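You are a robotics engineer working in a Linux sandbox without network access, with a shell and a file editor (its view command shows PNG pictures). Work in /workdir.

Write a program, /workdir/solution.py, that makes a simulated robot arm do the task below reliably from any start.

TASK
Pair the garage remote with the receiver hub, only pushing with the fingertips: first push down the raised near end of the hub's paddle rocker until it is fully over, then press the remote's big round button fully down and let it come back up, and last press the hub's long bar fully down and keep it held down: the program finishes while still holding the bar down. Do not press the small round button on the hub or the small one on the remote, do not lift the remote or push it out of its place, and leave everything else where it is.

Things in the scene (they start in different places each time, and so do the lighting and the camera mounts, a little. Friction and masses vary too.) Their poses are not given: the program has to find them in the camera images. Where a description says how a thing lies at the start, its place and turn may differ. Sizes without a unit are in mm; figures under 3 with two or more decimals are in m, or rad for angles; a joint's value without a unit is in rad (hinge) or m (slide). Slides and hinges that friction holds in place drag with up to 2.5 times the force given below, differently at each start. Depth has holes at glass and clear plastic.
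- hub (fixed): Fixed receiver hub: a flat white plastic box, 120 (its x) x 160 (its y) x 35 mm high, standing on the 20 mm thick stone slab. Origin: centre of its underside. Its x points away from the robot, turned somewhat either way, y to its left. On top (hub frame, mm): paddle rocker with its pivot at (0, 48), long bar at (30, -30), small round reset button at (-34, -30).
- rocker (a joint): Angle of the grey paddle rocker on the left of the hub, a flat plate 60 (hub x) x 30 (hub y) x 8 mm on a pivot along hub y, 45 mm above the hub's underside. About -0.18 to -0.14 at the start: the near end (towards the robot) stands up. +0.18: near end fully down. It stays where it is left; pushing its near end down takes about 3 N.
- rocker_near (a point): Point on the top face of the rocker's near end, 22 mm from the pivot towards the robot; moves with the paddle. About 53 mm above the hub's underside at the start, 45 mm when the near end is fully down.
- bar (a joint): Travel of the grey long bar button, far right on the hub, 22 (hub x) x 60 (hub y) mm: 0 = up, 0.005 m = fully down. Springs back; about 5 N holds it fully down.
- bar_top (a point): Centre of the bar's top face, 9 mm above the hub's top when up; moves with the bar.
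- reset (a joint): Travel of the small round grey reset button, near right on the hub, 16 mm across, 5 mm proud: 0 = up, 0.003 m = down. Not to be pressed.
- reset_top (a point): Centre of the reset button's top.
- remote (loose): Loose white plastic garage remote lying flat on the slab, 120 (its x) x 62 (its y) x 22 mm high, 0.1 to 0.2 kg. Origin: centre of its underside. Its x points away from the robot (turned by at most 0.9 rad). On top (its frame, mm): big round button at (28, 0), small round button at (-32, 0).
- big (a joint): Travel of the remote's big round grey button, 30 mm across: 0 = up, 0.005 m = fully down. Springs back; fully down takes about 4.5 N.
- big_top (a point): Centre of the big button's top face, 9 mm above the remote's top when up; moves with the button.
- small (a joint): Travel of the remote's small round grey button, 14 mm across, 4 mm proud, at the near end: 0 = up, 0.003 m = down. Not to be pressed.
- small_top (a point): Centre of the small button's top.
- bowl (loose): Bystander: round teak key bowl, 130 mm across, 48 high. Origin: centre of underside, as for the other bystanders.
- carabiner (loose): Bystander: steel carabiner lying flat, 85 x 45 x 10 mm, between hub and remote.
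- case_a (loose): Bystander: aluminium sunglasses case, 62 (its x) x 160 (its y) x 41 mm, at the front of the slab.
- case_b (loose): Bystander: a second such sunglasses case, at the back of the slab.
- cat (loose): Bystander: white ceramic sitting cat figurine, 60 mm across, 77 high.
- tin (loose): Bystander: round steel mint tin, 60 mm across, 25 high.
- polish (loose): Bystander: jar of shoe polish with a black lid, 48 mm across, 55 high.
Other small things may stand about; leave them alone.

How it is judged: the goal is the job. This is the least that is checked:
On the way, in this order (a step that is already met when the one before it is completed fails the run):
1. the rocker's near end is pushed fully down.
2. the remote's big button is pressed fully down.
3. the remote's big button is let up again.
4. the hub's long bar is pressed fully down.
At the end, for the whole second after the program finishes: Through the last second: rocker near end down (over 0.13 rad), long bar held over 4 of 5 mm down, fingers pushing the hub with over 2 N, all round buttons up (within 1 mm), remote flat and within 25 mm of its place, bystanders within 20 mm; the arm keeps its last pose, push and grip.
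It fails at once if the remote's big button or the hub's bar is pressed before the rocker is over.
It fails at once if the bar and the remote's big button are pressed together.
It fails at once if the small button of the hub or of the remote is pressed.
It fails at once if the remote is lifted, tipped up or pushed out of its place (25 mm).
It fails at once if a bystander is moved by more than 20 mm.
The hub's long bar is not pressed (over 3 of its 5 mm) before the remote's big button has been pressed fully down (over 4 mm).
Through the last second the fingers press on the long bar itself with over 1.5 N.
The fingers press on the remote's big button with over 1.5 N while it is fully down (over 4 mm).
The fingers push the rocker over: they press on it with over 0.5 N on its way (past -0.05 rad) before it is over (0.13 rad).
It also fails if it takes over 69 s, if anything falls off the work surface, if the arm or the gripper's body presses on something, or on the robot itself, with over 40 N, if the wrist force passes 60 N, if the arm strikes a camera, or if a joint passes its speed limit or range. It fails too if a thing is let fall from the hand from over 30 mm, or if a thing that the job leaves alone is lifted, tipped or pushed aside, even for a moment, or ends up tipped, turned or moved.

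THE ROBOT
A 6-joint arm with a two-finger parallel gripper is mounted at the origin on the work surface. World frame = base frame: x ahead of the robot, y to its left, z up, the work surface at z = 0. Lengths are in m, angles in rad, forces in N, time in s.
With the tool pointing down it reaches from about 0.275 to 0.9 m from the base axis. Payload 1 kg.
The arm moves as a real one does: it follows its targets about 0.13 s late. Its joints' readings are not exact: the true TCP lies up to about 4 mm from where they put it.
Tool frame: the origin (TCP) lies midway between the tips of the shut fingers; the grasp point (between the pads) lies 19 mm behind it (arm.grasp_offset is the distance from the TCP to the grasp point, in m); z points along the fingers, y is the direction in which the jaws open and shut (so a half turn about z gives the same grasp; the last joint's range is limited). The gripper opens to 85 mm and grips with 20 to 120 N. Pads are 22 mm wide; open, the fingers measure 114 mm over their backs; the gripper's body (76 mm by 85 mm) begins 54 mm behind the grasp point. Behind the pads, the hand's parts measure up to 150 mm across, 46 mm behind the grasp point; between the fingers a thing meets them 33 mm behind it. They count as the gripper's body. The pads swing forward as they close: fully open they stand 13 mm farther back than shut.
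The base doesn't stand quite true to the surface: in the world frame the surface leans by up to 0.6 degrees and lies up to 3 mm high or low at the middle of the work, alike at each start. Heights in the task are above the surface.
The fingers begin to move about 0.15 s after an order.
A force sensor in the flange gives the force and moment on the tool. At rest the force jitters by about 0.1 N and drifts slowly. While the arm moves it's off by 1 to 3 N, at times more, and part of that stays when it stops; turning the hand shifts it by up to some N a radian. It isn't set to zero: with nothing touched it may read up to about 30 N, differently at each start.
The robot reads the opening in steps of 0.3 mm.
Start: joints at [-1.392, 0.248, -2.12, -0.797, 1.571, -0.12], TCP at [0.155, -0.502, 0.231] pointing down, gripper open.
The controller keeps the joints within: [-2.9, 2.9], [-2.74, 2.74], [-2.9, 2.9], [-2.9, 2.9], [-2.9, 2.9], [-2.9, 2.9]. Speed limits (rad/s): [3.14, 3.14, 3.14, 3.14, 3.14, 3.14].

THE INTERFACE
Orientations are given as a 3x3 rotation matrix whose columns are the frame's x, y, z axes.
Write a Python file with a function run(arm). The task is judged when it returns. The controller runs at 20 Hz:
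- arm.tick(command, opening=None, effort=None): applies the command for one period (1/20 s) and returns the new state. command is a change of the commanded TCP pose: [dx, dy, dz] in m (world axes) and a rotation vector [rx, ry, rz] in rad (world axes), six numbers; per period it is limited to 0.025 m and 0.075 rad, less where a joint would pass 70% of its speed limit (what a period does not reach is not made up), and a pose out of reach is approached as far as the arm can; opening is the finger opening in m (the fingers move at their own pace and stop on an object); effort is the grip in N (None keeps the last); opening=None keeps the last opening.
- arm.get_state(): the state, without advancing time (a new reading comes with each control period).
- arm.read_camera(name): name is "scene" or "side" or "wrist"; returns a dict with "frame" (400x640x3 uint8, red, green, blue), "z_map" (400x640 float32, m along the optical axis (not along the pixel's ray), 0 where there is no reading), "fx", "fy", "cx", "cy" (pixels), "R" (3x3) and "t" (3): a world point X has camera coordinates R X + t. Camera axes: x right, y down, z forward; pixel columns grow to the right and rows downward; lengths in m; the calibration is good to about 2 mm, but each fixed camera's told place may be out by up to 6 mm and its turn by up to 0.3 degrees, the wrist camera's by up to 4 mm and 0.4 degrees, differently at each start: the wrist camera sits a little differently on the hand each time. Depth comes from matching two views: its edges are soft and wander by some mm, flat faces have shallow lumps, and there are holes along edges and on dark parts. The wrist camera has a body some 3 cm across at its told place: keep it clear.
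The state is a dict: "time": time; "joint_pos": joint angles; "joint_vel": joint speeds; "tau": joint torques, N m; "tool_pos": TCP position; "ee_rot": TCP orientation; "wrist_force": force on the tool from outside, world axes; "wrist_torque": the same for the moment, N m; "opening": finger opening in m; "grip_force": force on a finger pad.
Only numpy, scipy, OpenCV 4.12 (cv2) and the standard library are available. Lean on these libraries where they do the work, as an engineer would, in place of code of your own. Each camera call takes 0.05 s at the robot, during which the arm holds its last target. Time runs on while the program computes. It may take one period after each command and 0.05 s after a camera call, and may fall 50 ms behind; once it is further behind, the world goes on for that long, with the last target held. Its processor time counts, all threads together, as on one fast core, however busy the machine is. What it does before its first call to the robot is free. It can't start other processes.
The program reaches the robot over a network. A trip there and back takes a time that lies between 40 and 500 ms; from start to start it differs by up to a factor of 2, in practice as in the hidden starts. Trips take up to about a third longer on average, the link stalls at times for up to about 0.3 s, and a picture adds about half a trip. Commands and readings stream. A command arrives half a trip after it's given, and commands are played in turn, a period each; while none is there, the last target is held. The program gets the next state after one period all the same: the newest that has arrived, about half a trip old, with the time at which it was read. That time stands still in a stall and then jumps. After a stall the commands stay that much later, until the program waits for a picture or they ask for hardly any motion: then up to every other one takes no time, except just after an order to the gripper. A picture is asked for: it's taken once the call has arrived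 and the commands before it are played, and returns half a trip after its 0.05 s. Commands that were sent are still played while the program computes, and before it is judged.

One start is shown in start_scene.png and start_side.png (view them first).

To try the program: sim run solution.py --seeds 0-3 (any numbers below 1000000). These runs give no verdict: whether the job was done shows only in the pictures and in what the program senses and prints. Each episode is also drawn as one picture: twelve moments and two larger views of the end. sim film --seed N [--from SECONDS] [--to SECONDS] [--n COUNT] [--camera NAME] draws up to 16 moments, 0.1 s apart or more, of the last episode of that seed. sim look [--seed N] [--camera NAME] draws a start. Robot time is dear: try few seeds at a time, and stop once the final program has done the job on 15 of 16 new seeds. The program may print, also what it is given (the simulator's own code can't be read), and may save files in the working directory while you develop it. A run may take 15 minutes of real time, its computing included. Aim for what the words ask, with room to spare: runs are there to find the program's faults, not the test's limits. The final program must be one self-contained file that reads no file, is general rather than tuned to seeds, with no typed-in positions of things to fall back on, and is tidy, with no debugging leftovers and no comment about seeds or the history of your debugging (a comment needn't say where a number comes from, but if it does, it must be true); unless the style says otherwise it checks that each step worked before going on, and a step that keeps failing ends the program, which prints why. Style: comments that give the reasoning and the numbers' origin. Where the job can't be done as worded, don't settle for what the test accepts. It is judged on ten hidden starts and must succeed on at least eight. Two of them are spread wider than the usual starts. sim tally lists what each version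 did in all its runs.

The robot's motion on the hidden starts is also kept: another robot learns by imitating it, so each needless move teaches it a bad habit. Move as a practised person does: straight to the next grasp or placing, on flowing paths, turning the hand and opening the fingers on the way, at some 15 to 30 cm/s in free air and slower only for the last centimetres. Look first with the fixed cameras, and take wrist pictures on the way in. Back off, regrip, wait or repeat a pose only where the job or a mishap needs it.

View /workdir/start_scene.png

View /workdir/start_side.png

```bash
cd /workdir; ls -la; sim --help; sim run --help; sim look --help; sim film --help; nproc; python3 -c "import matplotlib; print(matplotlib.__version__)"
```

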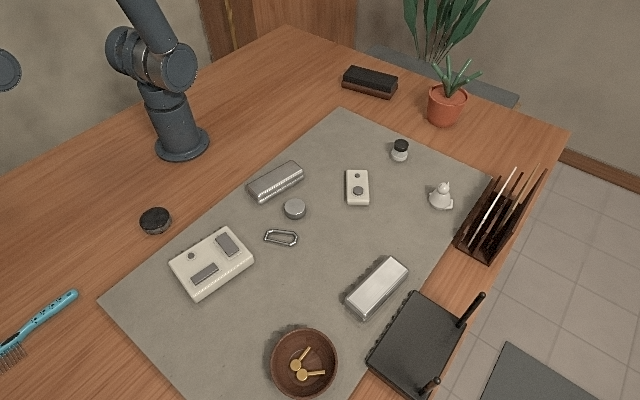

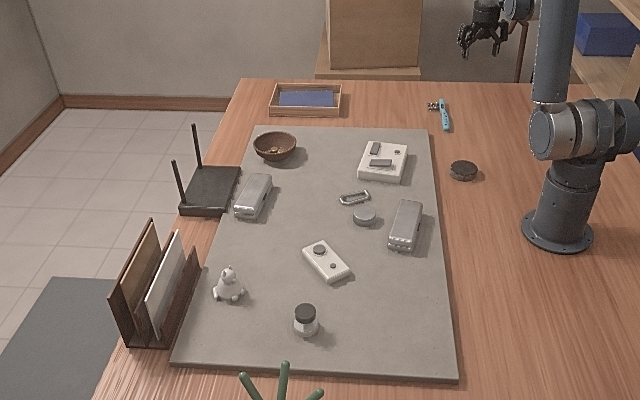

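```text
total 740
drwxr-xr-x  3 agent agent   4096 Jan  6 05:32 .
drwxr-xr-x 23 root  root    4096 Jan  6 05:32 ..
drwxr-xr-x  2 agent agent   4096 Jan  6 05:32 pics
-rw-r--r--  1 agent agent 378475 Jan  1  1970 start_scene.png
-rw-r--r--  1 agent agent 364208 Jan  1  1970 start_side.png
usage: sim [-h] {run,look,film,tally} ...

positional arguments:
  {run,look,film,tally}

options:
  -h, --help            show this help message and exit
usage: sim run [-h] [--seeds SEEDS] [--film] program

positional arguments:
  program

options:
  -h, --help     show this help message and exit
  --seeds SEEDS
  --film
usage: sim look [-h] [--seed SEED] [--camera CAMERA]

options:
  -h, --help       show this help message and exit
  --seed SEED
  --camera CAMERA
usage: sim film [-h] [--seed SEED] [--from START] [--to STOP] [--n N]
                [--camera CAMERA]

options:
  -h, --help       show this help message and exit
  --seed SEED
  --from START
  --to STOP
  --n N
  --camera CAMERA
4
Traceback (most recent call last):
  File "<string>", line 1, in <module>
    import matplotlib; print(matplotlib.__version__)
    ^^^^^^^^^^^^^^^^^
ModuleNotFoundError: No module named 'matplotlib'
```

```bash
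cd /workdir; mkdir -p data; cat > cap.py <<'E'
import pickle, time, numpy as np, os
def run(arm):
    s=arm.get_state(); print(s, arm.grasp_offset)
    d={}
    for n in ("scene","side","wrist"):
        d[n]=arm.read_camera(n); print(n, arm.get_state()['time'])
    d['state']=s
    for n in ("scene","side","wrist"):
        c=d[n]; print(n,c['fx'],c['cx'],c['cy'],-c['R'].T@c['t'],c['R'][2])
    k=len([f for f in os.listdir('/workdir/data') if f.startswith('cap')])
    pickle.dump(d,open('/workdir/data/cap%d_%d.pkl'%(k,os.getpid()),'wb'))
E
sim run cap.py --seeds 0-3; ls data pics
```

```text
seed 0: ran (2.13 s)
  peaks (forces smoothed over 0.04 s; joint_speed as a share of its limit): {'wrist_N': 0.04, 'joint_speed': 0.0}
  printed:
    {'time': 0.0, 'joint_pos': array([-1.39204512,  0.24762407, -2.12670572, -0.79078593,  1.57087577,
           -0.12013635]), 'joint_vel': array([-0.00032566,  0.00010805, -0.00151036,  0.00056882, -0.00236258,
           -0.00010795]), 'tau': array([-2.61719644e-01, -2.77727026e+01,  1.18024485e+01, -3.43262883e+00,
           -2.90006721e-03,  1.47855164e-03]), 'tool_pos': array([ 0.15379607, -0.49728426,  0.22736446]), 'ee_rot': array([[ 0.29444295, -0.95566655, -0.00218828],
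           [-0.95558539, -0.2944467 ,  0.01255821],
           [-0.01264579, -0.00160659, -0.99991875]]), 'wrist_force': array([  8.01930273,  15.31180553, -25.64081177]), 'wrist_torque': array([ 0.50563281, -0.03213181,  0.14001921]), 'grip_force': 0.0, 'opening': 0.08552599999999999} 0.0187
    scene 0.2
    side 0.4667
    wrist 0.75
    scene 353.1361536432227 323.54355382300315 201.54835107998298 [ 0.89722623 -0.40695414  0.81367013] [-0.36542369  0.47105253 -0.80285431]
    side 544.0879079726687 323.46428188003796 205.67868618168677 [0.46674599 1.05273168 0.87317228] [ 0.08235945 -0.79170742 -0.60532329]
    wrist 319.98008908625735 317.07009429332 197.02301098697157 [ 0.19007427 -0.57298448  0.36818833] [-0.0951342   0.31463455 -0.94443347]
seed 1: ran (1.99 s)
  peaks (forces smoothed over 0.04 s; joint_speed as a share of its limit): {'wrist_N': 0.04, 'joint_speed': 0.0}
  printed:
    {'time': 0.0, 'joint_pos': array([-1.39202804,  0.24763972, -2.12672954, -0.79080292,  1.5708806 ,
           -0.12009118]), 'joint_vel': array([-1.19287127e-03,  7.19370697e-04, -1.32540262e-03,  1.03855282e-03,
            5.06058134e-05,  9.86268292e-04]), 'tau': array([-2.60829333e-01, -2.77780863e+01,  1.18044805e+01, -3.43201912e+00,
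            1.63675956e-03,  3.65957013e-03]), 'tool_pos': array([ 0.15380416, -0.49727321,  0.22734959]), 'ee_rot': array([[ 0.29441605, -0.95567484, -0.00218774],
           [-0.95559339, -0.29441976,  0.01258114],
           [-0.01266759, -0.00161349, -0.99991846]]), 'wrist_force': array([  2.2521963 , -14.6694125 ,  -6.61377868]), 'wrist_torque': array([ 0.04163576, -0.00400004,  0.03836435]), 'grip_force': 0.0, 'opening': 0.08552599999999999} 0.0187
    scene 0.175
    side 0.4083
    wrist 0.6333
    scene 353.1361536432227 323.54355382300315 201.54835107998298 [ 0.90034193 -0.42833824  0.77530383] [-0.37260974  0.51077848 -0.77476921]
    side 544.0879079726687 323.46428188003796 205.67868618168677 [0.46619155 1.06704943 0.88759756] [ 0.07919854 -0.78817559 -0.61033337]
    wrist 319.98008908625735 317.07009429332 197.02301098697157 [ 0.19007651 -0.57298325  0.36818635] [-0.09513613  0.31464186 -0.94443084]
seed 2: ran (2.02 s)
  peaks (forces smoothed over 0.04 s; joint_speed as a share of its limit): {'wrist_N': 0.04, 'joint_speed': 0.0}
  printed:
    {'time': 0.0, 'joint_pos': array([-1.39200506,  0.24764031, -2.12671855, -0.79078752,  1.57086202,
           -0.12007748]), 'joint_vel': array([-1.34925700e-03, -6.36013276e-05,  5.42960777e-04,  1.54321348e-03,
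           -5.57043975e-04, -1.03007128e-03]), 'tau': array([-2.61704895e-01, -2.77817053e+01,  1.18022880e+01, -3.43271067e+00,
           -2.52753287e-03, -3.12107763e-03]), 'tool_pos': array([ 0.15381172, -0.49727199,  0.22735103]), 'ee_rot': array([[ 0.2944249 , -0.95567207, -0.00220721],
           [-0.95559056, -0.29442886,  0.01258271],
           [-0.01267481, -0.00159548, -0.9999184 ]]), 'wrist_force': array([ -0.60048814,  -5.5305803 , -22.02347171]), 'wrist_torque': array([ 0.11566384, -0.33281988,  0.08189682]), 'grip_force': 0.0, 'opening': 0.08552599999999999} 0.0187
    scene 0.175
    side 0.4167
    wrist 0.6667
    scene 353.1361536432227 323.54355382300315 201.54835107998298 [ 0.91665338 -0.40078628  0.79960682] [-0.3773599   0.45762087 -0.80509791]
    side 544.0879079726687 323.46428188003796 205.67868618168677 [0.46228238 1.07096387 0.90932517] [ 0.09511256 -0.78390372 -0.61355404]
    wrist 319.98008908625735 317.07009429332 197.02301098697157 [ 0.19008149 -0.57297973  0.3681946 ] [-0.09513079  0.31463028 -0.94443524]
seed 3: ran (1.95 s)
  peaks (forces smoothed over 0.04 s; joint_speed as a share of its limit): {'wrist_N': 0.04, 'joint_speed': 0.0}
  printed:
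    {'time': 0.0, 'joint_pos': array([-1.39202162,  0.24763723, -2.12673561, -0.79078946,  1.57090358,
           -0.12010018]), 'joint_vel': array([-0.00155578,  0.00112488, -0.00011727,  0.00179285, -0.00156466,
           -0.00073557]), 'tau': array([-2.65141134e-01, -2.77877855e+01,  1.18013631e+01, -3.42810461e+00,
           -5.90151186e-04, -7.52449869e-04]), 'tool_pos': array([ 0.15381145, -0.49726562,  0.22734589]), 'ee_rot': array([[ 0.29443075, -0.95567036, -0.00216824],
           [-0.95558867, -0.29443418,  0.01260199],
           [-0.01268175, -0.00163847, -0.99991824]]), 'wrist_force': array([7.24921468, 0.03296149, 0.79829939]), 'wrist_torque': array([-0.01396547, -0.09276278,  0.06449808]), 'grip_force': 0.0, 'opening': 0.08552599999999999} 0.0187
    scene 0.1667
    side 0.3667
    wrist 0.6
    scene 353.1361536432227 323.54355382300315 201.54835107998298 [ 0.91586658 -0.41622799  0.80086321] [-0.37399185  0.4688509  -0.80019306]
    side 544.0879079726687 323.46428188003796 205.67868618168677 [0.44628723 1.07658555 0.87371446] [ 0.08558659 -0.80701307 -0.58429858]
    wrist 319.98008908625735 317.07009429332 197.02301098697157 [ 0.19007587 -0.57298161  0.3681833 ] [-0.09513651  0.31464742 -0.94442895]
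4 run
data:
cap0_881.pkl
cap1_879.pkl
cap2_882.pkl
cap3_880.pkl

pics:
```

```bash
cd /workdir; cat > viz.py <<'E'
import pickle,glob,numpy as np,cv2
def cloud(c):
    z=c['z_map'];v,u=np.mgrid[:400,:640]
    P=np.dstack([(u-c['cx'])/c['fx']*z,(v-c['cy'])/c['fy']*z,z])
    return (P-c['t'])@c['R'], z>0
if __name__=='__main__':
  rows=[]
  for f in sorted(glob.glob('data/cap*'))[:4]:
    d=pickle.load(open(f,'rb'));r=[]
    for n in('scene','side'):
        c=d[n];P,ok=cloud(c)
        h=cv2.applyColorMap(np.clip((P[...,2])/0.085*255,0,255).astype('u1'),cv2.COLORMAP_TURBO);h[~ok]=0
        r.append(np.vstack([c['frame'][...,::-1],h]))
    rows.append(np.hstack(r))
  cv2.imwrite('a.png',np.vstack(rows[:2]));cv2.imwrite('b.png',np.vstack(rows[2:]))
  cv2.imwrite('w.png',d['wrist']['frame'][...,::-1])
E
python3 viz.py
```

View /workdir/a.png

View /workdir/b.png

View /workdir/w.png

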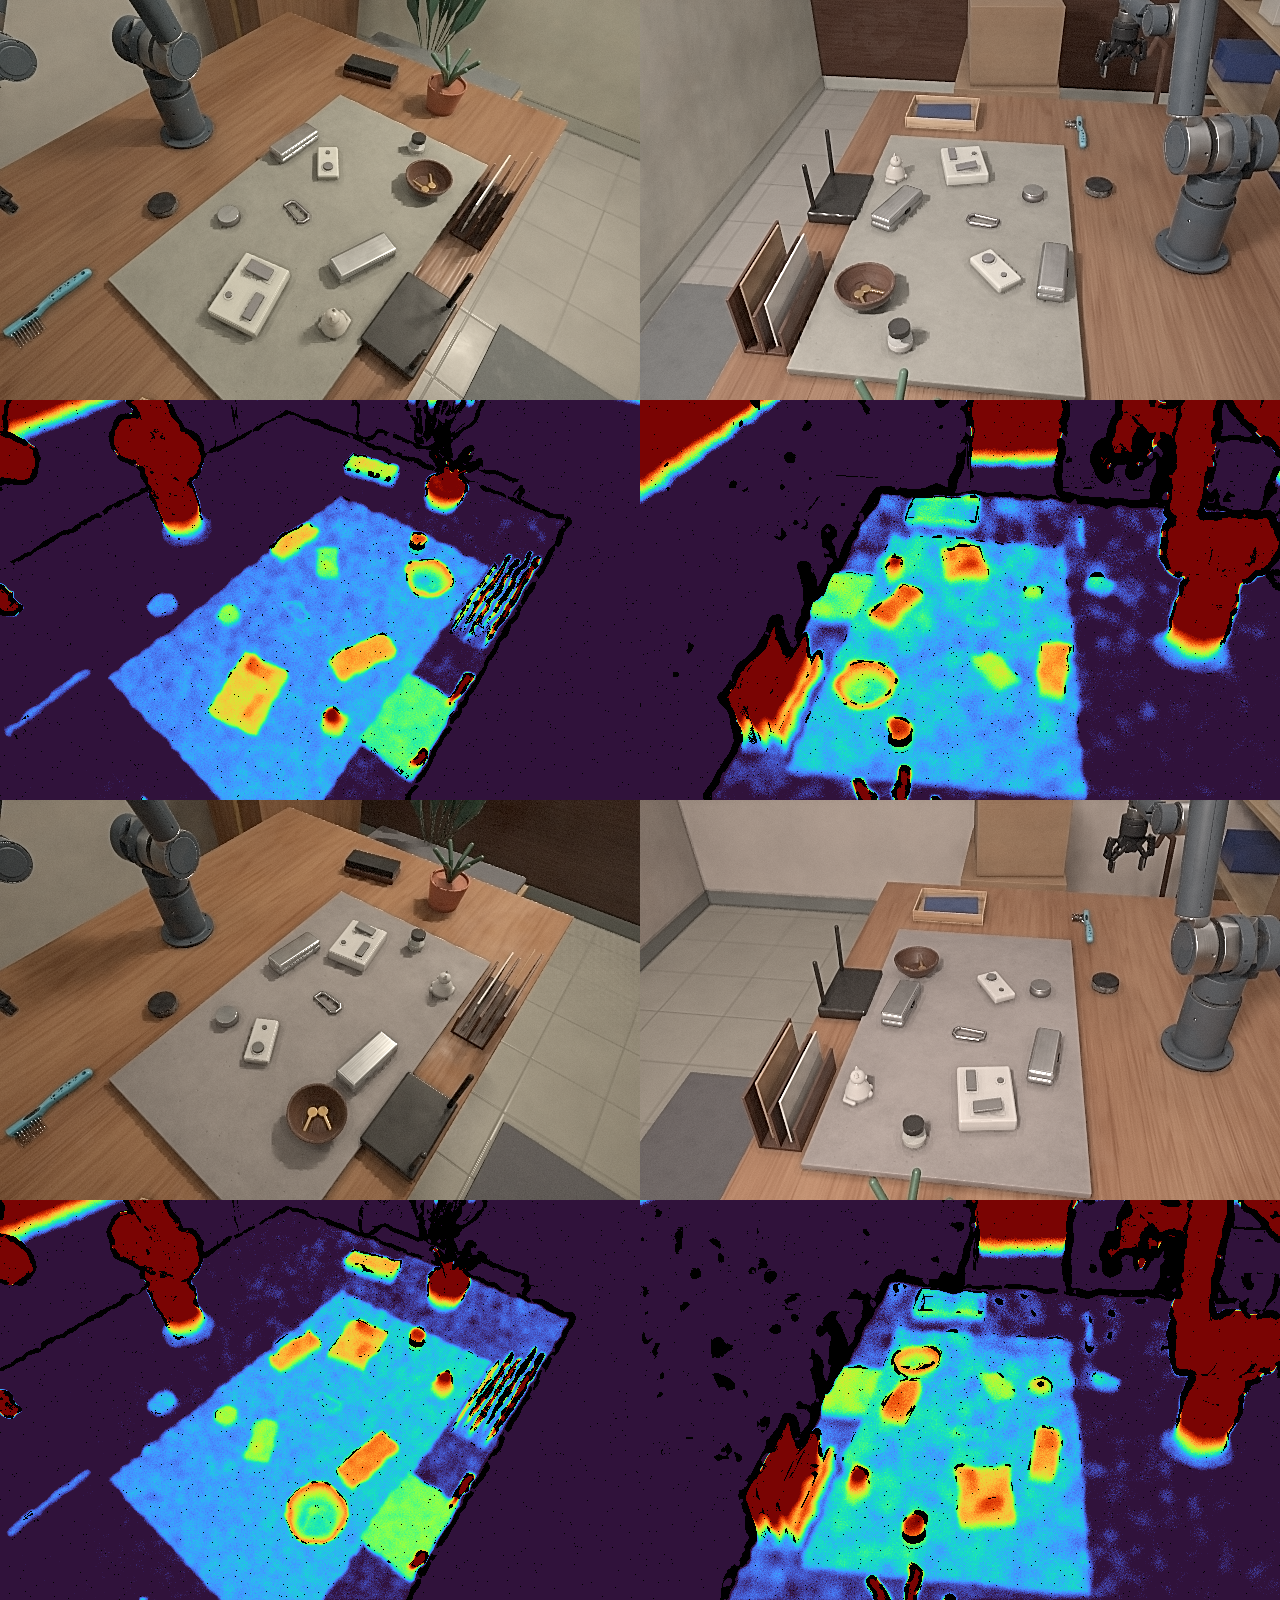

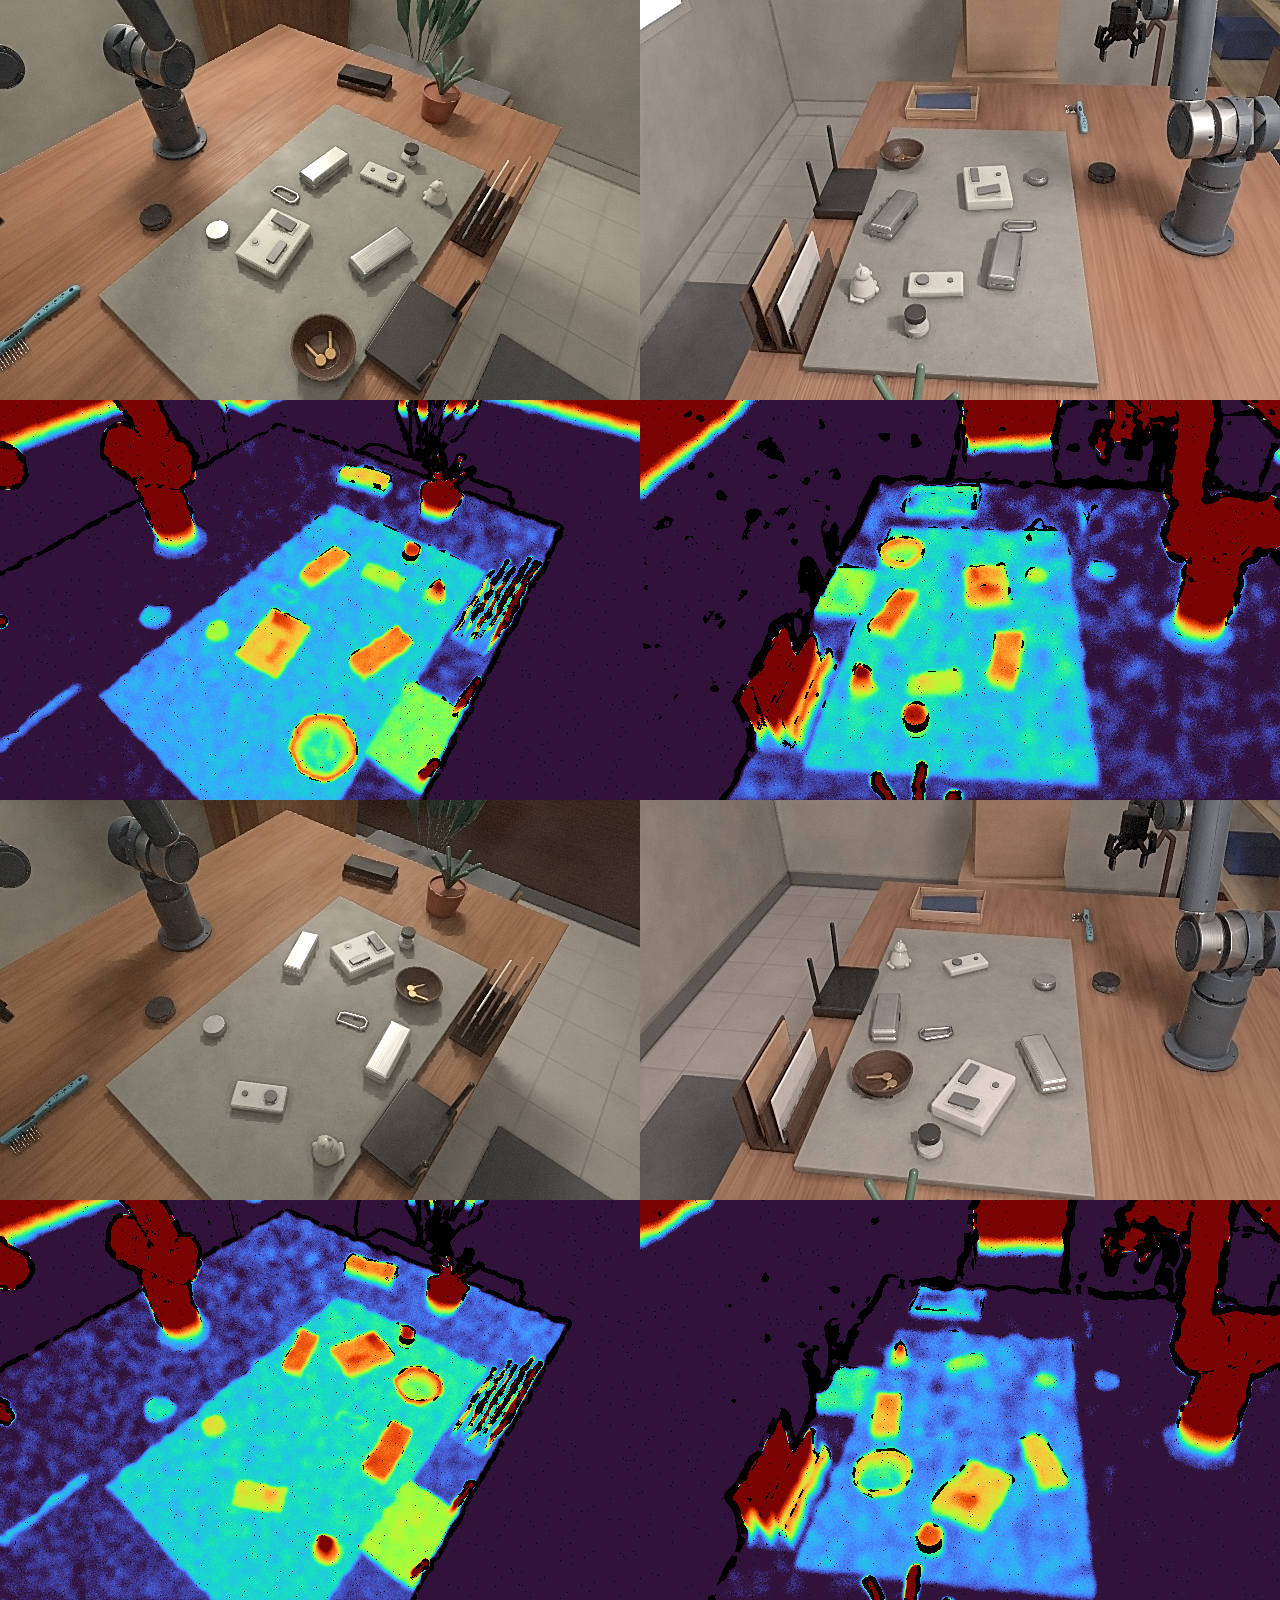

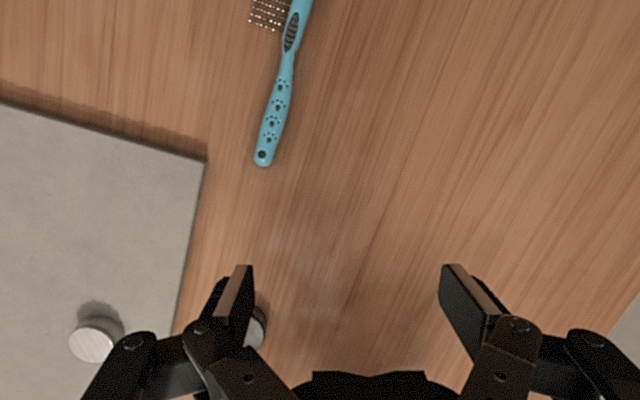

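```bash
cd /workdir; cat > perc.py <<'E'
from dataclasses import dataclass

import cv2
import numpy as np
from scipy.optimize import least_squares
from scipy.spatial.transform import Rotation

cv2.setNumThreads(1)


class StepFailed(Exception):
    """A step did not work; the text says why."""


def rot2(yaw):
    c, s = np.cos(yaw), np.sin(yaw)
    return np.array([[c, -s], [s, c]])


def rectangle(x, y, length, width):
    return np.array([x, y]) + np.array([[1, 1], [-1, 1], [-1, -1], [1, -1]]) * [length / 2, width / 2]


def disc(x, y, diameter):
    a = np.linspace(0, 2 * np.pi, 24, endpoint=False)
    return np.array([x, y]) + diameter / 2 * np.c_[np.cos(a), np.sin(a)]


def prism(outline, proud):
    """Corners of a button standing on a top face (z = 0 on that face)."""
    return np.vstack([np.c_[outline, np.full(len(outline), z)] for z in (0.0, proud)])


@dataclass
class Box:
    name: str
    length: float
    width: float
    height: float
    buttons: list


@dataclass
class Pose:
    """Centre of a box's top face, and the box's turn about z."""
    top: np.ndarray
    yaw: float

    def point(self, x, y, z=0.0):
        return self.top + np.r_[rot2(self.yaw) @ [x, y], z]


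SLAB = 0.020
PADDLE = np.array([[x, 0.048 + y, z - 0.16 * x] for x in (-0.03, 0.03) for y in (-0.015, 0.015) for z in (0.006, 0.014)])
HUB = Box("hub", 0.120, 0.160, 0.035,
          [PADDLE, prism(rectangle(0.030, -0.030, 0.022, 0.060), 0.009), prism(disc(-0.034, -0.030, 0.016), 0.005)])
REMOTE = Box("remote", 0.120, 0.062, 0.022,
             [prism(disc(0.028, 0, 0.030), 0.009), prism(disc(-0.032, 0, 0.014), 0.004)])


class View:
    """One picture, with the world point behind every pixel."""

    def __init__(self, shot):
        self.K = np.array([[shot["fx"], 0, shot["cx"]], [0, shot["fy"], shot["cy"]], [0, 0, 1]])
        self.R, self.t = np.asarray(shot["R"]), np.asarray(shot["t"])
        self.eye = -self.R.T @ self.t
        self.grey = cv2.cvtColor(shot["frame"], cv2.COLOR_RGB2GRAY).astype(np.float32)
        depth = np.where(shot["z_map"] > 0, shot["z_map"], np.nan).astype(np.float32)
        v, u = np.indices(depth.shape, dtype=np.float32)
        rays = np.dstack([u, v, np.ones_like(u)]) @ (self.R.T @ np.linalg.inv(self.K)).T.astype(np.float32)
        self.points = rays * depth[..., None] + self.eye.astype(np.float32)

    def from_above(self, image, origin, yaw, cell, shape, slope=(0.0, 0.0), fill=np.nan):
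        """Resample an image on a plane: cell (0, 0) lies at origin, columns run along yaw."""
        axes = np.vstack([rot2(yaw), slope @ rot2(yaw)]) * cell
        H = self.K @ np.c_[self.R @ axes, self.R @ origin + self.t]
        return cv2.warpPerspective(image, H, shape, flags=cv2.INTER_LINEAR | cv2.WARP_INVERSE_MAP, borderValue=fill)


def fit_plane(points, start, scale):
    """Robust z = a x + b y + c."""
    A = np.c_[points[:, :2], np.ones(len(points))].astype(float)
    return least_squares(lambda p: A @ p - points[:, 2], start, jac=lambda p: A, loss="cauchy", f_scale=scale).x


def fit_slab(view):
    p = view.points[::6, ::6].reshape(-1, 3)
    p = p[(p[:, 0] > 0.3) & (np.hypot(p[:, 0], p[:, 1]) < 0.75) & (np.abs(p[:, 1]) < 0.4) & (np.abs(p[:, 2] - SLAB) < 0.025)]
    if len(p) < 100:
        raise StepFailed("the slab is not in view")
    return fit_plane(p, [0, 0, np.median(p[:, 2])], 0.002)


def outline_candidates(box, views, slabs, count=3):
    cell, corner, shape = 0.005, np.array([0.15, -0.6]), (150, 240)
    level = 0
    for view, slab in zip(views, slabs):
        height = view.points @ np.float32([-slab[0], -slab[1], 1]) - np.float32(slab[2])
        # Buttons stand on the top, so the band reaches further up than down.
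        on_top = np.nan_to_num(np.exp(-((height - box.height - 0.002) / 0.009) ** 4)).astype(np.float32)
        origin = np.r_[corner, slab @ np.r_[corner, 1] + box.height]
        level = level + view.from_above(on_top, origin, 0.0, cell, shape, slab[:2], 0) / len(views)
    g = np.arange(-24, 25) * cell
    grid = np.dstack(np.meshgrid(g, g))
    yaws = np.arange(-np.pi / 2, np.pi / 2, 0.1)
    scores = []
    for yaw in yaws:
        beyond = (np.abs(grid @ rot2(yaw)) - [box.length / 2, box.width / 2]).max(axis=2)
        inside, ring = beyond < 0, (beyond > 0.003) & (beyond < 0.018)
        scores.append(cv2.filter2D(level, -1, np.float32(inside / inside.sum() - ring / ring.sum())))
    best, turn = np.max(scores, axis=0), np.argmax(scores, axis=0)
    found = []
    for _ in range(count):
        _, score, _, (col, row) = cv2.minMaxLoc(best)
        found.append((score, corner + cell * np.array([col, row]), yaws[turn[row, col]]))
        cv2.circle(best, (col, row), 12, -1, -1)
    return found


def match_buttons(box, view, guess, reach, turns):
    cell = 0.001
    half = np.array([box.length, box.width]) / 2 - 0.004
    size = np.round(2 * half / cell).astype(int) + 1
    eye = view.eye - guess.top
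    eye[:2] = eye[:2] @ rot2(guess.yaw)
    template = np.full(size[::-1], 255, np.uint8)
    for corners in box.buttons:
        shadow = eye[:2] + (corners[:, :2] - eye[:2]) * eye[2] / (eye[2] - corners[:, 2:])
        hull = cv2.convexHull(np.round((shadow + half) / cell * 16).astype(np.int32))
        cv2.fillConvexPoly(template, hull, 0, cv2.LINE_8, 4)
    template = cv2.GaussianBlur(template.astype(np.float32), (0, 0), 1.0)
    margin = round(reach / cell)
    best = (-1.0, guess)
    for turn in turns:
        trial = Pose(guess.top, guess.yaw + turn)
        patch = view.from_above(view.grey, trial.point(*(-half - margin * cell)), trial.yaw, cell, tuple(size + 2 * margin), fill=0)
        _, score, _, at = cv2.minMaxLoc(cv2.matchTemplate(patch, template, cv2.TM_CCOEFF_NORMED))
        if score > best[0]:
            best = (score, Pose(trial.point(*((np.array(at) - margin) * cell)), trial.yaw))
    return best


def locate(box, views, slabs):
    best = (-1.0, None)
    for outline, xy, yaw in outline_candidates(box, views, slabs):
        if outline < 0.25: 
            continue
        for flip in (0, np.pi):
            if np.cos(yaw + flip) < -0.2: continue
            fits = [match_buttons(box, view, Pose(np.r_[xy, slab @ np.r_[xy, 1] + box.height], yaw + flip), 0.014, np.arange(-0.15, 0.16, 0.05))
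                for view, slab in zip(views, slabs)]
            print(box.name, round(outline,2), xy, round(yaw,2), [(round(s,2), p.top.round(4), round(p.yaw,2)) for s,p in fits])
            w = np.array([max(s, 0.01) for s, _ in fits])
            score = outline + w.mean()
            if score > best[0]:
                best = (score, Pose(np.average([p.top for _, p in fits], 0, w**2), np.average([p.yaw for _, p in fits], 0, w**2)))
    return best[1]
E
cat > t1.py <<'E'
from perc import *
import glob,pickle,time
for f in sorted(glob.glob('data/cap*')):
    d=pickle.load(open(f,'rb'));t=time.time()
    V=[View(d[n]) for n in('scene','side')];S=[fit_slab(v) for v in V];print(f,np.round(S,4),time.time()-t)
    for b in(HUB,REMOTE): locate(b,V,S)
    print(time.time()-t)
E
python3 t1.py
```

```text
data/cap0_881.pkl [[ 0.0112 -0.      0.0101]
 [ 0.0115 -0.0062  0.016 ]] 0.0277097225189209
hub 0.74 [ 0.59 -0.27] 0.23 [(0.83, array([ 0.5902, -0.2751,  0.0517]), np.float64(0.23)), (0.88, array([ 0.5885, -0.2724,  0.0594]), np.float64(0.23))]
hub 0.47 [ 0.735 -0.04 ] -0.77 [(0.18, array([ 0.7545, -0.0368,  0.0533]), np.float64(-0.62)), (-0.04, array([ 0.7323, -0.0596,  0.0597]), np.float64(-0.92))]
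hub 0.44 [0.34  0.155] 0.33 [(0.15, array([0.3561, 0.1544, 0.0489]), np.float64(0.48)), (0.19, array([0.3257, 0.1521, 0.054 ]), np.float64(0.48))]
remote 0.78 [0.475 0.155] -0.97 [(0.93, array([0.4718, 0.1576, 0.0374]), np.float64(-0.92)), (0.91, array([0.4724, 0.1568, 0.0425]), np.float64(-0.92))]
remote 0.29 [0.77 0.25] 1.13 [(0.38, array([0.7757, 0.2514, 0.0407]), np.float64(1.28)), (0.46, array([0.767 , 0.2544, 0.0453]), np.float64(0.98))]
remote 0.29 [ 0.405 -0.17 ] -0.77 [(0.48, array([ 0.3878, -0.1705,  0.0366]), np.float64(-0.92)), (-0.12, array([ 0.4216, -0.1717,  0.0437]), np.float64(-0.67))]
0.37948060035705566
data/cap1_879.pkl [[0.0084 0.0074 0.0164]
 [0.015  0.0038 0.0144]] 0.014452934265136719
hub 0.67 [0.51  0.265] 0.23 [(0.81, array([0.5061, 0.2582, 0.0576]), np.float64(0.18)), (0.92, array([0.5139, 0.2736, 0.0581]), np.float64(0.13))]
hub 0.45 [ 0.75 -0.03] -0.47 [(0.22, array([ 0.7681, -0.022 ,  0.0574]), np.float64(-0.37)), (0.23, array([ 0.7323, -0.0389,  0.0606]), np.float64(-0.32))]
hub 0.41 [0.385 0.12 ] 0.43 [(0.13, array([0.3944, 0.1331, 0.0555]), np.float64(0.43)), (0.18, array([0.3751, 0.1182, 0.0557]), np.float64(0.28))]
remote 0.71 [ 0.515 -0.15 ] -1.07 [(0.91, array([ 0.5109, -0.1548,  0.0416]), np.float64(-1.02)), (0.92, array([ 0.5211, -0.1427,  0.0436]), np.float64(-1.02))]
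remote 0.34 [0.515 0.21 ] 0.13 [(0.6, array([0.5096, 0.2232, 0.0442]), np.float64(0.18)), (0.72, array([0.5203, 0.2229, 0.045 ]), np.float64(-0.02))]
remote 0.33 [ 0.395 -0.165] 1.33 [(0.08, array([ 0.3823, -0.1719,  0.0404]), np.float64(1.48)), (0.46, array([ 0.3971, -0.181 ,  0.0417]), np.float64(1.18))]
0.35759830474853516
data/cap2_882.pkl [[ 0.0104  0.003   0.0154]
 [ 0.0046 -0.0016  0.022 ]] 0.012648582458496094
hub 0.62 [ 0.53  -0.115] 0.13 [(0.77, array([ 0.5288, -0.1212,  0.0556]), np.float64(0.13)), (0.91, array([ 0.5219, -0.107 ,  0.0596]), np.float64(0.13))]
hub 0.45 [0.47  0.165] -0.47 [(0.23, array([0.4877, 0.1739, 0.0558]), np.float64(-0.32)), (0.35, array([0.4795, 0.1594, 0.0589]), np.float64(-0.62))]
hub 0.44 [0.745 0.02 ] -0.67 [(0.18, array([0.7641, 0.0252, 0.0583]), np.float64(-0.52)), (0.24, array([0.7382, 0.0149, 0.0604]), np.float64(-0.57))]
remote 0.63 [0.62 0.24] 0.13 [(0.9, array([0.6202, 0.237 , 0.0446]), np.float64(0.08)), (0.9, array([0.6154, 0.2477, 0.0464]), np.float64(0.08))]
remote 0.33 [ 0.5  -0.15] -1.37 [(0.17, array([ 0.494 , -0.1368,  0.0422]), np.float64(-1.42)), (0.2, array([ 0.4966, -0.1412,  0.0465]), np.float64(-1.52))]
remote 0.33 [ 0.5  -0.15] -1.37 [(-0.11, array([ 0.4979, -0.1647,  0.0422]), np.float64(1.77)), (0.27, array([ 0.4953, -0.1362,  0.0465]), np.float64(1.62))]
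remote 0.33 [ 0.79  -0.225] -0.57 [(0.22, array([ 0.7848, -0.2059,  0.045 ]), np.float64(-0.52)), (0.21, array([ 0.7829, -0.2065,  0.048 ]), np.float64(-0.42))]
0.37925171852111816
data/cap3_880.pkl [[0.0048 0.0046 0.0242]
 [0.0047 0.0048 0.013 ]] 0.012395858764648438
hub 0.7 [0.53  0.255] -0.37 [(0.71, array([0.5261, 0.2533, 0.0629]), np.float64(-0.37)), (0.93, array([0.5246, 0.2603, 0.0518]), np.float64(-0.37))]
hub 0.44 [0.385 0.145] 0.73 [(0.17, array([0.378 , 0.1586, 0.0617]), np.float64(0.88)), (0.23, array([0.3822, 0.1291, 0.0506]), np.float64(0.88))]
hub 0.42 [0.765 0.025] -0.37 [(0.27, array([0.7817, 0.0356, 0.063 ]), np.float64(-0.22)), (0.21, array([0.766 , 0.034 , 0.0518]), np.float64(-0.22))]
remote 0.78 [ 0.6  -0.25] 0.53 [(0.89, array([ 0.5977, -0.256 ,  0.0479]), np.float64(0.53)), (0.93, array([ 0.5983, -0.251 ,  0.0367]), np.float64(0.53))]
remote 0.37 [ 0.365 -0.18 ] -0.77 [(0.25, array([ 0.3845, -0.1768,  0.0471]), np.float64(-0.62)), (0.13, array([ 0.3704, -0.1872,  0.0359]), np.float64(-0.92))]
remote 0.31 [0.73 0.21] 0.23 [(0.25, array([0.7241, 0.1955, 0.0507]), np.float64(0.08)), (0.15, array([0.7425, 0.2194, 0.0395]), np.float64(0.18))]
0.35926008224487305
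```

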